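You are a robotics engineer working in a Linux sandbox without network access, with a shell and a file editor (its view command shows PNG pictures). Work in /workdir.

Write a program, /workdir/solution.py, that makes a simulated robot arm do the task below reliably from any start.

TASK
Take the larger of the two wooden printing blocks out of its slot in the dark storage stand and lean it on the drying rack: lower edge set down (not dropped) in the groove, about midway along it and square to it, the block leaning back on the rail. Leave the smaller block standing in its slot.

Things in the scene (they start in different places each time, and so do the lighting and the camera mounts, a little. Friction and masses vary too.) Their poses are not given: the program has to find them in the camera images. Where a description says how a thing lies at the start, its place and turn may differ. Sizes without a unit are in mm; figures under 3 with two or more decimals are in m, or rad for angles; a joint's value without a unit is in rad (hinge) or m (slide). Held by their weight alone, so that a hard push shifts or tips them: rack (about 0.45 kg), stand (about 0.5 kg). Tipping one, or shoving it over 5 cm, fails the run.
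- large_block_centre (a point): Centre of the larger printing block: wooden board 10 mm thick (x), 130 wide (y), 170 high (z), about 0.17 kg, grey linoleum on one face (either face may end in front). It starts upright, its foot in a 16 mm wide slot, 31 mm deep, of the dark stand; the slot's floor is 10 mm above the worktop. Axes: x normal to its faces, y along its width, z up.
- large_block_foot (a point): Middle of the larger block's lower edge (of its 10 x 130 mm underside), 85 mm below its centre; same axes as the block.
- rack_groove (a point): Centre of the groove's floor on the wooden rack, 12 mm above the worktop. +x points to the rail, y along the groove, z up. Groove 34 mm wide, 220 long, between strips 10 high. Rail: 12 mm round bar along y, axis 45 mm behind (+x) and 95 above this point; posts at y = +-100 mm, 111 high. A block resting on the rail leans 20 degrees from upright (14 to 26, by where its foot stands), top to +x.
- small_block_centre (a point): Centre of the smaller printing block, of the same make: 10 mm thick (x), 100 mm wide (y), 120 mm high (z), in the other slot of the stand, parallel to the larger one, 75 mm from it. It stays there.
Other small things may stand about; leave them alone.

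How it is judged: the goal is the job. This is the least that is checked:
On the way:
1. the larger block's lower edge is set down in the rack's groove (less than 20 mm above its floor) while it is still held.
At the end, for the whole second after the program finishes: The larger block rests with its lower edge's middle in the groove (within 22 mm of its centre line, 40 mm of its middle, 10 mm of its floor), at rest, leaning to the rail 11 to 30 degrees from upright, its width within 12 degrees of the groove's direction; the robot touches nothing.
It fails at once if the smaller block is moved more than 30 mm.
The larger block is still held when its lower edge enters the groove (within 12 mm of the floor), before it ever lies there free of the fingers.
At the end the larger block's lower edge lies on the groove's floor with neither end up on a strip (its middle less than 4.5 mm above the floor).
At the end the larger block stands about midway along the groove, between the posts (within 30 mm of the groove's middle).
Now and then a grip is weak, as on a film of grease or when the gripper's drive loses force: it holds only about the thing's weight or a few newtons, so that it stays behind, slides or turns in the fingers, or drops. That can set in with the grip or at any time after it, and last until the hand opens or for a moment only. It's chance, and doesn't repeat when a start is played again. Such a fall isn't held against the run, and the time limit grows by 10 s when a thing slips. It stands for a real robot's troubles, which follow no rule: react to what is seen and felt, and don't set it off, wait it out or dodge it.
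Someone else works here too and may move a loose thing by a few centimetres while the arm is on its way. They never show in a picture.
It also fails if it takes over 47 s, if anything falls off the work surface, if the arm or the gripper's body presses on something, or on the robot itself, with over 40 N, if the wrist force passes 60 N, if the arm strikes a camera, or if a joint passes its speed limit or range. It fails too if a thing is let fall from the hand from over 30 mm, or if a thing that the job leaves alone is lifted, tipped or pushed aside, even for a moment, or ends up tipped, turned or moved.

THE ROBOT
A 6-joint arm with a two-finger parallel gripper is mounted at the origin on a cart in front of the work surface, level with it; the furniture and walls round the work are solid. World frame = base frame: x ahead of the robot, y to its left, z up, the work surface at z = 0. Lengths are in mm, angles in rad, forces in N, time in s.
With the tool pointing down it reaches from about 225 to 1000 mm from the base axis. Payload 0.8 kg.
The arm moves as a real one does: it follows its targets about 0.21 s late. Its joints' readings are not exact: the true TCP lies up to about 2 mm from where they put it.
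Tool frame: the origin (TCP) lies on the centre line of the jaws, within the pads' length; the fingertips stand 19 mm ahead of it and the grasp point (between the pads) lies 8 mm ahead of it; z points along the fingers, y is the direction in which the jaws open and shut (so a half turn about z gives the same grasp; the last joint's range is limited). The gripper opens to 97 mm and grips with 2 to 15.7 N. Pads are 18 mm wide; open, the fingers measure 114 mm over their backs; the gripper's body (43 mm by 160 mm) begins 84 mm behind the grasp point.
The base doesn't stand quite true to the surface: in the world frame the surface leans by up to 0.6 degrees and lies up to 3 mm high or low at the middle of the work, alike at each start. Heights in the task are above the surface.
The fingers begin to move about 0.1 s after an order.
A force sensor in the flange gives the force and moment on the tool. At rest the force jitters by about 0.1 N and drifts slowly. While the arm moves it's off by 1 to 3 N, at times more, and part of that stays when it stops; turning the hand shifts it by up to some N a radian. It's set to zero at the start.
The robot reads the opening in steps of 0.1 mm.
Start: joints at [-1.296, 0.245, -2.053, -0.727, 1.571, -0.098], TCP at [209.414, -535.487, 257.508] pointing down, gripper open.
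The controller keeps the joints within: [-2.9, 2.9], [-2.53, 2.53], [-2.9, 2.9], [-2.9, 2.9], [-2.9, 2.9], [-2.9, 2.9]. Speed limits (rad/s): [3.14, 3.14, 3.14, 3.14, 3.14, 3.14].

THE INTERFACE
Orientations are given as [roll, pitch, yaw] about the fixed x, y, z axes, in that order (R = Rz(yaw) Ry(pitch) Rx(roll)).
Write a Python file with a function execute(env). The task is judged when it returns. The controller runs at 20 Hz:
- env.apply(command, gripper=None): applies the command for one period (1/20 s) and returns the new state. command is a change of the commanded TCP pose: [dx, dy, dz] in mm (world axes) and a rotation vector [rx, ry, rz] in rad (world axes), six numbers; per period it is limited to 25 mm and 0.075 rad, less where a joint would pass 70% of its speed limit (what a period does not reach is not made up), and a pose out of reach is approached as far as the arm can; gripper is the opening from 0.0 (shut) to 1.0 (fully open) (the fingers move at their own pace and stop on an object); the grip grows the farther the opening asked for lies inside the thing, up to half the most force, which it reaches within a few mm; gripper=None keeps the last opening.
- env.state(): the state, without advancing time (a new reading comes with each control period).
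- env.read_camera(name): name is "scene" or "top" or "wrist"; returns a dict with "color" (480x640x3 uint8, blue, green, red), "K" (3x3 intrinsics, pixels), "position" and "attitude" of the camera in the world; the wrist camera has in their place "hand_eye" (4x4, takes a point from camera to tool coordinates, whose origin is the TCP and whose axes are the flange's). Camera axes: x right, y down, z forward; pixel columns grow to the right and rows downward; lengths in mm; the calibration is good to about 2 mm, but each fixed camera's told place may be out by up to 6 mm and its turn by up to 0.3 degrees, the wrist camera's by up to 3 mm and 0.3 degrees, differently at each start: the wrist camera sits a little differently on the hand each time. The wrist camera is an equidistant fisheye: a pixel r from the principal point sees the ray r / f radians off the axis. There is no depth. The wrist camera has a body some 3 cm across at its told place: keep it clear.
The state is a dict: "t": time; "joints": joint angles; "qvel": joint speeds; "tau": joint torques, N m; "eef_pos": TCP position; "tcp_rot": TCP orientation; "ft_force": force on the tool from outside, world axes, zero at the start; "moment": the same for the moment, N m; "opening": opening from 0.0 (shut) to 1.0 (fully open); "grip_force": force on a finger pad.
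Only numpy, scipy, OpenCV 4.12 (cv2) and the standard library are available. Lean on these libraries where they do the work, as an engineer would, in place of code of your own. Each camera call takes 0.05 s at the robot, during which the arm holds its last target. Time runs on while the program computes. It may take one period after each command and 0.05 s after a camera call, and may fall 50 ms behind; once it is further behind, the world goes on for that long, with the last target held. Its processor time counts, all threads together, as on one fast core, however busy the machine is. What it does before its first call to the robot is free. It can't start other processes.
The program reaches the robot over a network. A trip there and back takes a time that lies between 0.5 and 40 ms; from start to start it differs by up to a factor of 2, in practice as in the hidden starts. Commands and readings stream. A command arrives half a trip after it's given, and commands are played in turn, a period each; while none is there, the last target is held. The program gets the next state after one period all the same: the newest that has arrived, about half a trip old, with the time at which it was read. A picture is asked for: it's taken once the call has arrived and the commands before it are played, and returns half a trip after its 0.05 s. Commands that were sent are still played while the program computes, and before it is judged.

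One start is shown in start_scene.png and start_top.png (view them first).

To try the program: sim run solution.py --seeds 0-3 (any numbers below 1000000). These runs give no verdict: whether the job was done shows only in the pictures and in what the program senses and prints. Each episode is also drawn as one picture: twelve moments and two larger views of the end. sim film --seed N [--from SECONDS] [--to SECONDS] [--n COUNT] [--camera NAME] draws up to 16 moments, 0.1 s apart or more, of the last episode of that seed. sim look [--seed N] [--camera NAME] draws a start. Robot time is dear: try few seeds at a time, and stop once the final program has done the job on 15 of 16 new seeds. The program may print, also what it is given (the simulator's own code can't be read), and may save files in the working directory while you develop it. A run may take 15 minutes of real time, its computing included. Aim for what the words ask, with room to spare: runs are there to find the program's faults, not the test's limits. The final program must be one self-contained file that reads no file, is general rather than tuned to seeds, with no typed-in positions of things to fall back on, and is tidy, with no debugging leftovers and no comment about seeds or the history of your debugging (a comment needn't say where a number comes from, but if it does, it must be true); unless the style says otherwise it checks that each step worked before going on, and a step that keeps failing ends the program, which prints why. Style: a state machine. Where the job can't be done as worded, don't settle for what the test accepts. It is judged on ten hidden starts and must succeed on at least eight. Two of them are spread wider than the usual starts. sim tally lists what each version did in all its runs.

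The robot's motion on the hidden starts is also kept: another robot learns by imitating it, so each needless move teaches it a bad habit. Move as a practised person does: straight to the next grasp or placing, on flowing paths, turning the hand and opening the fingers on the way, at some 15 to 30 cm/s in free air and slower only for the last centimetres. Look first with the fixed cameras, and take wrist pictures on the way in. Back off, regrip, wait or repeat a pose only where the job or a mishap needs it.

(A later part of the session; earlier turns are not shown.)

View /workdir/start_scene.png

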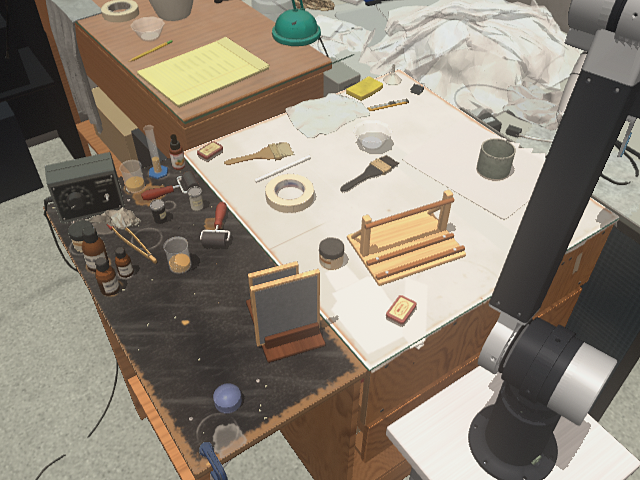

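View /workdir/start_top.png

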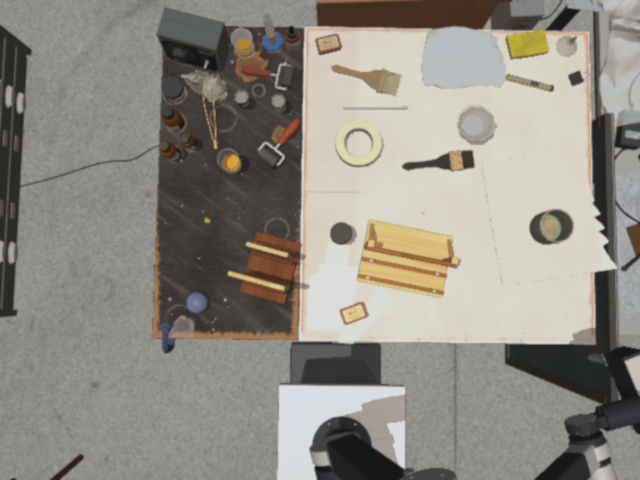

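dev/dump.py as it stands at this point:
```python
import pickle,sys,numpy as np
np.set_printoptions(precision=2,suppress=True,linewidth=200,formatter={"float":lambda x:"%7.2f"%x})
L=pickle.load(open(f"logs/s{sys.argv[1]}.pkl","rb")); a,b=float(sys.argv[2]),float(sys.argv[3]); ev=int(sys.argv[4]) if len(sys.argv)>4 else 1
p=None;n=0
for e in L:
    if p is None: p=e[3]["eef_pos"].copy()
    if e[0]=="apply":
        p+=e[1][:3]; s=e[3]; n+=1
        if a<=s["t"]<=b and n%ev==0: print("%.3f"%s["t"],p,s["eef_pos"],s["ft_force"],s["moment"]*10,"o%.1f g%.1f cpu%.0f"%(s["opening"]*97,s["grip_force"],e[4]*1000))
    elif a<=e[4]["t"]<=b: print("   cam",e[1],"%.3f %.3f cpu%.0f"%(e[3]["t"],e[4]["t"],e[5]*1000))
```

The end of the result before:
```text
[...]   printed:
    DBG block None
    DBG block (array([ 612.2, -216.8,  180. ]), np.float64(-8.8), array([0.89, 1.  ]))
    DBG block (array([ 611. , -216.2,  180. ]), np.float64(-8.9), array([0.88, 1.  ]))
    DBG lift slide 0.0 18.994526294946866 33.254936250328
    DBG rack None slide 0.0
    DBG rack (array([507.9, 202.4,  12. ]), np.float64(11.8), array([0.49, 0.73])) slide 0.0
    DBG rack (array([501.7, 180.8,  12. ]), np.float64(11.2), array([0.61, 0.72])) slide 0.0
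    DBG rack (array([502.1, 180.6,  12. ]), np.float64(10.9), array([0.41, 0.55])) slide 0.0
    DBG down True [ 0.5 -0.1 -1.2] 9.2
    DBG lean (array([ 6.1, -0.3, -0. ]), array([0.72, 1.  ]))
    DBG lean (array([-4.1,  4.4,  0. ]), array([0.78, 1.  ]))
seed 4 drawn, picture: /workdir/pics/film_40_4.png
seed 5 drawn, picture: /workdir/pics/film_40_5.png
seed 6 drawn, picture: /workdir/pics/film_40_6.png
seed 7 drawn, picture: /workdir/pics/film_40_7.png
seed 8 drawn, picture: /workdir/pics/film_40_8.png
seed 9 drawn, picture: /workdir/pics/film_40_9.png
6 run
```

```bash
cd /workdir; python3 dev/dump.py 8 4.3 11 1 | cut -c1-140
```

View /workdir/pics/film_40_8.png

```text
4.342 [ 553.29  136.24  158.67] [ 554.42  135.54  175.06] [  -1.54    3.48   -0.48] [   0.09   -0.10    0.73] o58.0 g0.0 cpu1
4.392 [ 553.26  136.28  158.00] [ 554.41  135.61  171.77] [  -2.12    3.71    0.59] [   0.04   -0.18    0.67] o58.0 g0.0 cpu0
4.442 [ 553.26  136.28  158.00] [ 554.21  135.66  168.38] [  -1.60    2.54    0.22] [  -0.04    0.05    0.64] o58.0 g0.0 cpu0
4.492 [ 553.26  136.28  158.00] [ 553.91  135.69  165.28] [  -1.87    2.04   -0.15] [  -0.04   -0.04    0.32] o58.0 g0.0 cpu0
4.542 [ 553.26  136.28  158.00] [ 553.62  135.72  162.84] [  -2.13    3.41    0.10] [   0.02    0.15    0.59] o57.5 g0.0 cpu0
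4.592 [ 553.26  136.28  158.00] [ 553.47  135.74  161.20] [  -2.31    3.42    0.70] [   0.11   -0.13    0.68] o52.9 g0.0 cpu0
4.642 [ 553.26  136.28  158.00] [ 553.44  135.78  160.26] [  -2.00    2.95    0.37] [   0.24    0.06    0.63] o46.6 g0.0 cpu0
4.692 [ 553.26  136.28  158.00] [ 553.47  135.82  159.78] [  -1.80    3.11    0.65] [   0.34   -0.02    0.46] o39.5 g0.0 cpu0
4.742 [ 553.26  136.28  158.00] [ 553.53  135.84  159.54] [  -1.76    3.19    0.17] [   0.10    0.08    0.66] o32.1 g0.0 cpu0
4.792 [ 553.26  136.28  158.00] [ 553.54  135.86  159.40] [  -2.08    3.14    0.33] [  -0.09    0.05    0.69] o24.8 g0.0 cpu0
4.842 [ 553.26  136.28  158.00] [ 553.55  135.86  159.30] [  -1.80    3.67    0.23] [   0.12   -0.09    0.44] o17.3 g0.0 cpu0
4.892 [ 553.26  136.28  158.00] [ 553.52  135.88  159.21] [  -1.63    3.78   -0.99] [   0.71   -1.55    0.65] o10.0 g3.4 cpu0
4.942 [ 553.26  136.28  158.00] [ 553.62  135.82  159.22] [  -1.75    2.88    0.93] [  -0.42   -0.51    0.68] o10.0 g7.8 cpu1
   cam wrist 4.942 5.025 cpu0
5.075 [ 553.26  136.28  159.50] [ 553.66  135.82  159.22] [  -2.21    2.79    1.55] [  -0.69    0.10    0.49] o10.0 g7.8 cpu60
5.125 [ 553.26  136.28  162.50] [ 553.66  135.82  159.22] [  -2.15    2.78    1.85] [  -0.76   -0.05    0.49] o10.0 g7.8 cpu0
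5.175 [ 553.26  136.28  166.25] [ 553.66  135.82  159.21] [  -2.04    2.62    2.00] [  -0.70    0.00    0.62] o10.0 g7.8 cpu0
5.225 [ 553.26  136.28  170.00] [ 553.66  135.83  159.21] [  -1.86    2.80    2.06] [  -0.72    0.15    0.54] o10.0 g7.8 cpu0
5.275 [ 553.26  136.28  173.75] [ 553.50  135.83  159.18] [  -1.26    3.49    7.08] [   0.28   -1.68    0.56] o10.0 g7.8 cpu0
5.325 [ 553.26  136.28  177.50] [ 552.31  135.62  159.20] [  -0.57    2.65    1.06] [   0.23   -4.16    0.43] o10.1 g7.9 cpu1
5.375 [ 553.26  136.28  181.25] [ 550.45  135.34  159.79] [  -1.30    2.29   -3.79] [  -0.05   -4.59    1.02] o10.1 g8.0 cpu1
5.425 [ 553.26  136.28  185.00] [ 549.55  135.16  162.14] [   0.26    2.21   -2.32] [  -0.72   -5.76    0.63] o10.3 g8.0 cpu0
5.475 [ 553.26  136.28  188.75] [ 549.05  135.12  165.56] [  -0.65    2.49   -3.29] [  -0.68   -3.41    0.36] o10.1 g7.9 cpu0
5.525 [ 553.26  136.28  192.50] [ 549.46  135.19  170.04] [  -0.98    2.09   -3.27] [  -0.66   -2.69    0.47] o10.1 g7.9 cpu0
   cam wrist 5.525 5.608 cpu0
5.658 [ 553.26  136.28  203.00] [ 551.34  135.50  182.69] [  -2.38    2.04   -2.31] [  -0.18   -0.11    0.53] o10.0 g7.8 cpu27
5.708 [ 553.26  136.28  209.75] [ 552.04  135.60  186.54] [  -1.94    2.56   -2.73] [   0.03   -0.31    0.64] o10.0 g7.8 cpu0
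5.758 [ 553.21  136.09  218.00] [ 552.16  135.61  189.80] [  -1.95    2.54   -2.61] [   0.06   -0.13    0.48] o10.0 g7.8 cpu0
5.808 [ 553.08  135.57  227.73] [ 552.04  135.59  193.85] [  -1.11    3.34   -2.25] [   0.06    0.13    0.64] o10.0 g7.8 cpu0
5.858 [ 552.71  134.11  238.87] [ 552.17  135.61  199.28] [  -1.40    2.49   -2.33] [   0.03   -0.09    0.53] o10.0 g7.8 cpu0
5.908 [ 551.95  131.11  251.23] [ 552.33  135.63  205.92] [  -1.98    2.71   -2.20] [   0.03   -0.25    0.49] o10.0 g7.8 cpu0
5.958 [ 550.81  126.02  264.19] [ 552.29  135.63  213.57] [  -1.34    2.85   -2.88] [   0.13   -0.20    0.71] o10.0 g7.8 cpu0
6.008 [ 549.54  118.99  276.17] [ 552.00  135.58  222.35] [  -1.20    3.16   -2.06] [   0.18   -0.22    0.68] o10.0 g7.8 cpu1
6.058 [ 548.09  109.97  286.68] [ 551.40  135.28  232.27] [  -2.42    2.38   -2.73] [   1.11    0.17    0.64] o10.0 g7.8 cpu1
6.108 [ 546.49   99.16  295.26] [ 550.74  133.36  243.17] [  -2.18    2.64   -1.60] [   0.87   -0.07    0.42] o10.0 g7.8 cpu0
6.158 [ 544.86   87.18  302.06] [ 550.05  129.56  254.58] [  -1.17    4.05   -1.89] [   0.90   -0.07    0.69] o10.0 g7.8 cpu1
6.208 [ 543.26   74.40  307.15] [ 549.26  123.85  265.87] [  -2.92    4.09   -0.87] [   0.78   -0.16    0.51] o10.0 g7.8 cpu0
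6.258 [ 541.73   61.11  310.71] [ 548.29  116.45  276.41] [  -2.17    4.24   -0.87] [   0.79   -0.22    0.48] o10.0 g7.8 cpu0
6.308 [ 540.31   47.53  312.92] [ 547.14  107.45  285.75] [  -1.39    4.76   -1.72] [   0.60   -0.19    0.67] o10.0 g7.8 cpu0
6.358 [ 538.99   33.82  314.09] [ 545.84   97.10  293.67] [  -0.50    4.26   -2.17] [   0.29   -0.09    0.42] o10.0 g7.8 cpu1
6.408 [ 537.78   20.06  314.32] [ 544.49   85.70  300.09] [  -1.02    2.53   -1.13] [   0.23   -0.17    0.56] o10.0 g7.8 cpu1
6.458 [ 536.65    6.30  314.13] [ 543.12   73.52  305.03] [  -1.44    3.22   -1.19] [   0.25   -0.53    0.48] o10.0 g7.8 cpu0
6.508 [ 535.57   -7.45  313.85] [ 541.78   60.81  308.63] [  -1.16    2.02   -1.05] [   0.10   -0.67    0.53] o10.0 g7.8 cpu1
6.558 [ 534.51  -21.19  313.53] [ 540.50   47.83  311.05] [  -1.11    3.53   -2.20] [  -0.08   -0.77    0.82] o10.0 g7.8 cpu0
6.608 [ 533.45  -34.90  313.08] [ 539.27   34.75  312.51] [  -0.64    3.53   -0.64] [   0.09   -0.87    0.39] o10.0 g7.8 cpu0
6.658 [ 532.35  -48.59  312.14] [ 538.13   21.43  313.31] [  -1.93    3.18   -0.88] [   0.06   -1.08    0.59] o10.0 g7.8 cpu0
6.708 [ 531.21  -62.19  310.24] [ 536.91    7.84  313.96] [   0.14    2.32   -1.62] [   0.04   -0.92    0.58] o10.0 g7.8 cpu0
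   cam wrist 6.708 6.792 cpu0
6.842 [ 529.25  -85.34  304.23] [ 533.98  -27.76  317.13] [  -2.31    0.87   -1.65] [  -1.06   -1.20    0.48] o10.0 g7.8 cpu22
6.892 [ 527.98  -99.67  298.35] [ 533.24  -38.07  317.42] [  -1.57    2.13    0.03] [  -0.12   -1.47    0.43] o10.0 g7.8 cpu0
6.942 [ 526.99 -109.91  291.94] [ 532.35  -47.65  316.70] [  -1.99    3.72    0.60] [   1.02   -1.54    0.27] o10.0 g7.8 cpu0
6.992 [ 526.12 -118.71  284.52] [ 531.44  -58.99  314.72] [  -0.15    2.99    0.05] [   0.55   -1.56    0.55] o10.0 g7.8 cpu0
7.042 [ 525.39 -126.00  276.38] [ 530.70  -71.15  311.49] [  -0.80    3.86   -0.63] [  -0.07   -1.82    0.54] o10.0 g7.8 cpu0
7.092 [ 524.82 -131.86  267.83] [ 529.97  -83.01  307.04] [  -1.14    3.02   -0.44] [  -0.21   -1.87    0.38] o10.0 g7.8 cpu0
7.142 [ 524.38 -136.42  259.18] [ 529.18  -93.95  301.50] [  -0.30    2.86    0.18] [  -0.29   -2.40    0.62] o10.0 g7.8 cpu0
7.192 [ 524.03 -139.93  250.65] [ 527.95 -103.58  294.95] [  -1.55    2.28   -1.33] [  -0.23   -1.66    0.58] o10.0 g7.8 cpu0
7.242 [ 523.75 -142.58  242.38] [ 528.02 -112.24  288.67] [  -1.34    1.48   -1.58] [  -0.14   -1.97    0.37] o10.0 g7.8 cpu1
7.292 [ 523.57 -144.31  234.41] [ 529.29 -120.16  282.48] [   0.04    2.22   -1.47] [  -0.30   -2.66    0.65] o10.0 g7.8 cpu0
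   cam wrist 7.292 7.375 cpu0
7.425 [ 523.23 -146.24  219.36] [ 527.99 -135.01  258.67] [  -1.60    2.05   -1.20] [  -0.36   -2.84    0.36] o10.0 g7.8 cpu80
7.475 [ 523.15 -146.50  212.72] [ 526.36 -138.03  250.18] [  -1.69    3.05    0.61] [  -0.08   -2.33    0.49] o10.0 g7.8 cpu0
7.525 [ 523.11 -146.60  206.56] [ 525.72 -140.51  243.21] [  -0.47    2.05    1.17] [   0.09   -2.48    0.39] o10.0 g7.8 cpu0
7.575 [ 523.09 -146.65  201.01] [ 525.55 -142.59  236.14] [  -0.61    3.15   -0.02] [  -0.11   -2.77    0.56] o10.0 g7.8 cpu1
7.625 [ 523.10 -146.60  195.99] [ 525.24 -144.00  228.81] [  -0.57    2.29   -1.14] [   0.04   -2.76    0.43] o10.0 g7.8 cpu0
7.675 [ 523.11 -146.56  191.47] [ 524.92 -144.94  221.67] [  -1.52    2.86   -0.32] [  -0.11   -2.81    0.49] o10.0 g7.8 cpu0
7.725 [ 523.11 -146.54  187.38] [ 524.69 -145.53  215.01] [  -1.15    3.13   -1.13] [  -0.12   -2.64    0.53] o10.0 g7.8 cpu2
7.775 [ 523.11 -146.52  183.70] [ 524.54 -145.92  208.91] [  -0.49    3.27   -0.53] [   0.20   -2.79    0.25] o10.0 g7.8 cpu0
   cam wrist 7.775 7.850 cpu0
7.900 [ 526.57 -141.82  183.62] [ 524.00 -146.43  195.65] [  -0.56    2.13   -1.34] [   0.03   -2.98    0.27] o10.0 g7.8 cpu94
7.950 [ 528.82 -138.75  182.95] [ 523.64 -146.46  191.65] [  -1.07    1.88   -0.81] [  -0.06   -2.76    0.20] o10.0 g7.8 cpu0
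8.000 [ 530.28 -136.77  181.06] [ 523.60 -146.43  188.87] [  -1.17    2.46   -0.61] [   0.16   -2.58    0.45] o10.0 g7.8 cpu0
8.050 [ 531.23 -135.47  178.08] [ 524.14 -146.57  187.14] [  -0.76    1.57   -0.24] [  -0.51   -2.78    0.41] o10.0 g7.8 cpu0
8.100 [ 531.85 -134.63  175.60] [ 524.86 -145.80  185.57] [  -1.81    2.20    0.31] [  -0.07   -2.49    0.38] o10.0 g7.8 cpu1
8.150 [ 532.25 -134.09  173.53] [ 525.80 -144.19  183.82] [  -1.18    1.25   -0.12] [  -0.20   -2.71    0.51] o10.0 g7.8 cpu0
8.200 [ 532.51 -133.73  171.81] [ 527.02 -142.12  181.85] [  -1.12    1.40   -0.07] [   0.35   -2.86    0.28] o10.0 g7.8 cpu0
8.250 [ 532.68 -133.50  170.75] [ 528.24 -140.20  179.74] [  -1.11    2.25   -1.15] [   0.05   -2.86    0.44] o10.0 g7.8 cpu0
8.300 [ 532.79 -133.35  170.74] [ 529.39 -138.57  177.68] [  -0.49    2.30   -0.34] [   0.21   -2.91    0.31] o10.0 g7.8 cpu0
8.350 [ 532.79 -133.35  169.49] [ 530.40 -137.27  175.82] [  -0.22    2.68   -0.85] [   0.19   -2.99    0.25] o10.0 g7.8 cpu0
8.400 [ 532.79 -133.35  168.24] [ 531.22 -136.25  174.31] [  -0.31    2.26   -0.82] [   0.19   -2.92    0.45] o10.0 g7.8 cpu0
8.450 [ 532.79 -133.35  166.99] [ 531.89 -135.53  173.18] [  -1.20    2.83   -0.48] [   0.25   -2.88    0.35] o10.0 g7.8 cpu0
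8.500 [ 532.79 -133.35  165.74] [ 532.53 -135.05  172.28] [  -1.30    2.63   -0.87] [   0.20   -2.83    0.39] o10.0 g7.8 cpu0
8.550 [ 532.79 -133.35  164.49] [ 533.12 -134.78  171.45] [  -1.01    2.32   -0.12] [   0.05   -2.76    0.20] o10.0 g7.8 cpu1
8.600 [ 532.79 -133.35  163.24] [ 533.69 -134.65  170.63] [  -1.27    1.87    0.23] [   0.06   -2.64    0.41] o10.0 g7.8 cpu0
8.650 [ 532.79 -133.35  161.99] [ 534.20 -134.61  169.75] [  -0.62    2.33   -0.13] [  -0.04   -2.96    0.36] o10.0 g7.8 cpu0
8.700 [ 532.79 -133.35  160.74] [ 534.20 -134.48  168.49] [  -0.38    2.37   -0.37] [  -0.05   -2.89    0.43] o10.0 g7.8 cpu0
8.750 [ 532.79 -133.35  159.49] [ 533.88 -134.28  167.00] [  -1.04    3.28   -0.43] [   0.17   -2.60    0.49] o10.0 g7.8 cpu0
8.800 [ 532.79 -133.35  158.24] [ 533.58 -134.12  165.50] [  -0.84    2.80   -0.35] [   0.04   -2.63    0.46] o10.0 g7.8 cpu0
8.850 [ 532.79 -133.35  156.99] [ 533.38 -134.02  164.07] [  -0.65    2.69   -0.93] [   0.09   -2.88    0.28] o10.0 g7.8 cpu0
8.900 [ 532.79 -133.35  155.74] [ 533.25 -133.95  162.70] [  -0.37    3.38   -1.10] [   0.17   -2.83    0.35] o10.0 g7.8 cpu0
8.950 [ 532.79 -133.35  154.49] [ 533.17 -133.92  161.39] [  -0.01    2.49   -0.51] [   0.33   -2.63    0.27] o10.0 g7.8 cpu1
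9.000 [ 532.79 -133.35  153.24] [ 533.12 -133.88  160.09] [  -0.11    1.88   -0.41] [   0.09   -2.88    0.30] o10.0 g7.8 cpu0
9.050 [ 532.79 -133.35  151.99] [ 533.08 -133.87  158.81] [  -0.41    2.24   -0.73] [   0.09   -2.72    0.11] o10.0 g7.8 cpu0
9.100 [ 532.79 -133.35  150.74] [ 533.84 -133.86  158.18] [   0.31    3.15    7.16] [   2.66    1.82   -0.43] o10.0 g7.9 cpu0
9.150 [ 532.79 -133.35  158.18] [ 534.69 -133.92  157.86] [   0.87    4.03    9.50] [   3.41    2.11   -0.62] o10.1 g7.9 cpu0
   cam wrist 9.150 9.233 cpu0
9.283 [ 533.02 -133.37  158.11] [ 535.68 -133.95  157.48] [   0.39    4.25   12.92] [   3.64    4.42   -0.71] o10.4 g8.0 cpu96
9.333 [ 533.66 -133.43  157.92] [ 535.67 -133.94  157.48] [   0.43    4.06   13.13] [   3.57    4.33   -0.45] o10.4 g8.0 cpu1
9.383 [ 534.59 -133.51  157.65] [ 535.54 -133.90  157.48] [   1.81    3.79   16.48] [   3.07    3.70   -0.35] o10.4 g7.9 cpu0
9.433 [ 535.62 -133.60  157.33] [ 535.42 -133.84  157.50] [   1.63    3.42   15.67] [   2.01    2.72   -0.03] o10.3 g7.9 cpu0
9.483 [ 536.54 -133.68  157.05] [ 535.20 -133.74  157.59] [   1.02    3.03   12.73] [   0.21    1.22    0.58] o10.1 g7.8 cpu0
9.533 [ 537.18 -133.73  156.84] [ 534.86 -133.65  157.71] [   0.32    2.53    9.32] [  -0.77    0.61    0.89] o10.1 g7.8 cpu0
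9.583 [ 537.41 -133.75  156.77] [ 534.43 -133.55  157.84] [   0.60    1.75    5.98] [  -1.96   -1.97    0.74] o10.0 g7.8 cpu0
9.633 [ 537.41 -133.75  156.77] [ 534.36 -133.35  157.61] [   0.81    1.93    5.80] [  -1.18   -2.56    0.67] o10.0 g7.8 cpu0
9.683 [ 537.41 -133.75  156.77] [ 534.76 -133.34  157.40] [   0.49    2.03    5.69] [  -0.93   -2.56    0.53] o10.0 g7.8 cpu0
9.733 [ 537.41 -133.75  156.77] [ 535.33 -133.40  157.22] [   0.99    1.95    5.01] [  -0.72   -2.65    0.45] o10.0 g7.8 cpu0
9.783 [ 537.41 -133.75  156.77] [ 535.85 -133.46  157.07] [   1.08    2.11    5.42] [  -0.14   -2.18    0.39] o10.0 g7.8 cpu0
9.833 [ 537.41 -133.75  156.77] [ 536.03 -133.46  156.84] [   0.24    2.24    2.05] [   0.08   -2.26    0.41] o10.5 g0.3 cpu0
9.883 [ 537.41 -133.75  156.77] [ 535.42 -133.30  156.12] [  -0.05    2.50    1.31] [   0.09   -2.32    0.37] o15.1 g0.2 cpu0
9.933 [ 537.41 -133.75  156.77] [ 535.31 -133.31  155.78] [  -0.24    2.58    1.45] [  -0.02   -2.12    0.44] o21.4 g0.2 cpu0
9.983 [ 537.41 -133.75  156.77] [ 535.46 -133.42  155.81] [  -0.70    2.00    1.12] [   0.24   -1.56    0.40] o28.5 g0.0 cpu0
10.033 [ 537.86 -133.79  158.20] [ 535.82 -133.57  156.06] [  -0.95    2.25    1.14] [   0.15   -1.82    0.33] o34.6 g0.0 cpu0
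10.083 [ 538.78 -133.86  161.05] [ 536.23 -133.72  156.36] [  -1.47    2.33    1.67] [   0.21   -1.59    0.45] o36.8 g0.0 cpu0
10.133 [ 540.16 -133.97  165.34] [ 536.54 -133.83  156.64] [  -1.31    2.53    1.31] [   0.14   -1.53    0.49] o37.6 g0.0 cpu1
10.183 [ 541.99 -134.11  171.05] [ 536.82 -133.88  156.98] [  -1.62    2.24    1.49] [   0.23   -1.51    0.56] o37.8 g0.0 cpu0
10.233 [ 544.28 -134.30  178.19] [ 537.20 -133.89  157.52] [  -1.06    2.21    1.31] [   0.08   -1.66    0.43] o38.0 g0.0 cpu0
10.283 [ 546.72 -134.49  185.80] [ 537.80 -133.91  158.45] [  -0.31    2.46    2.05] [   0.20   -1.76    0.26] o38.0 g0.0 cpu1
10.333 [ 549.17 -134.68  193.42] [ 538.73 -133.97  160.88] [  -0.57    2.24   -0.15] [  -0.02   -1.64    0.17] o38.0 g0.0 cpu0
10.383 [ 551.45 -134.86  200.52] [ 540.35 -134.16  165.51] [  -0.61    2.94    0.48] [   0.05   -1.53    0.42] o38.0 g0.0 cpu0
10.433 [ 553.23 -135.00  206.08] [ 542.61 -134.48  171.90] [  -0.70    2.70    1.31] [   0.24   -1.49    0.44] o38.0 g0.0 cpu0
10.483 [ 554.63 -135.11  210.43] [ 545.12 -134.83  178.95] [  -1.17    2.21   -0.04] [   0.09   -1.65    0.26] o38.0 g0.0 cpu0
10.533 [ 555.73 -135.20  213.85] [ 547.57 -135.15  185.94] [  -0.68    2.65    0.87] [   0.09   -1.46    0.34] o38.0 g0.0 cpu0
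10.583 [ 556.58 -135.27  216.52] [ 549.81 -135.42  192.47] [  -0.63    3.01    1.67] [   0.16   -1.66    0.37] o38.0 g0.0 cpu0
10.633 [ 557.26 -135.32  218.61] [ 551.75 -135.63  198.30] [  -0.41    2.69    2.19] [   0.21   -1.60    0.56] o38.0 g0.0 cpu0
10.683 [ 557.57 -135.35  219.59] [ 553.33 -135.80  203.43] [  -0.72    3.21    1.45] [   0.23   -1.57    0.30] o38.0 g0.0 cpu0
10.733 [ 557.57 -135.35  219.59] [ 554.61 -135.90  207.92] [  -0.37    2.26    1.59] [   0.12   -1.58    0.24] o38.0 g0.0 cpu0
10.783 [ 557.57 -135.35  219.59] [ 555.64 -136.00  211.67] [   0.08    2.62    0.75] [   0.06   -1.53    0.32] o38.0 g0.0 cpu0
10.833 [ 557.57 -135.35  219.59] [ 556.41 -136.08  214.58] [  -0.66    1.67    1.58] [   0.24   -1.51    0.36] o38.0 g0.0 cpu0
   cam wrist 10.833 10.917 cpu0
   cam scene 10.917 11.000 cpu54
```

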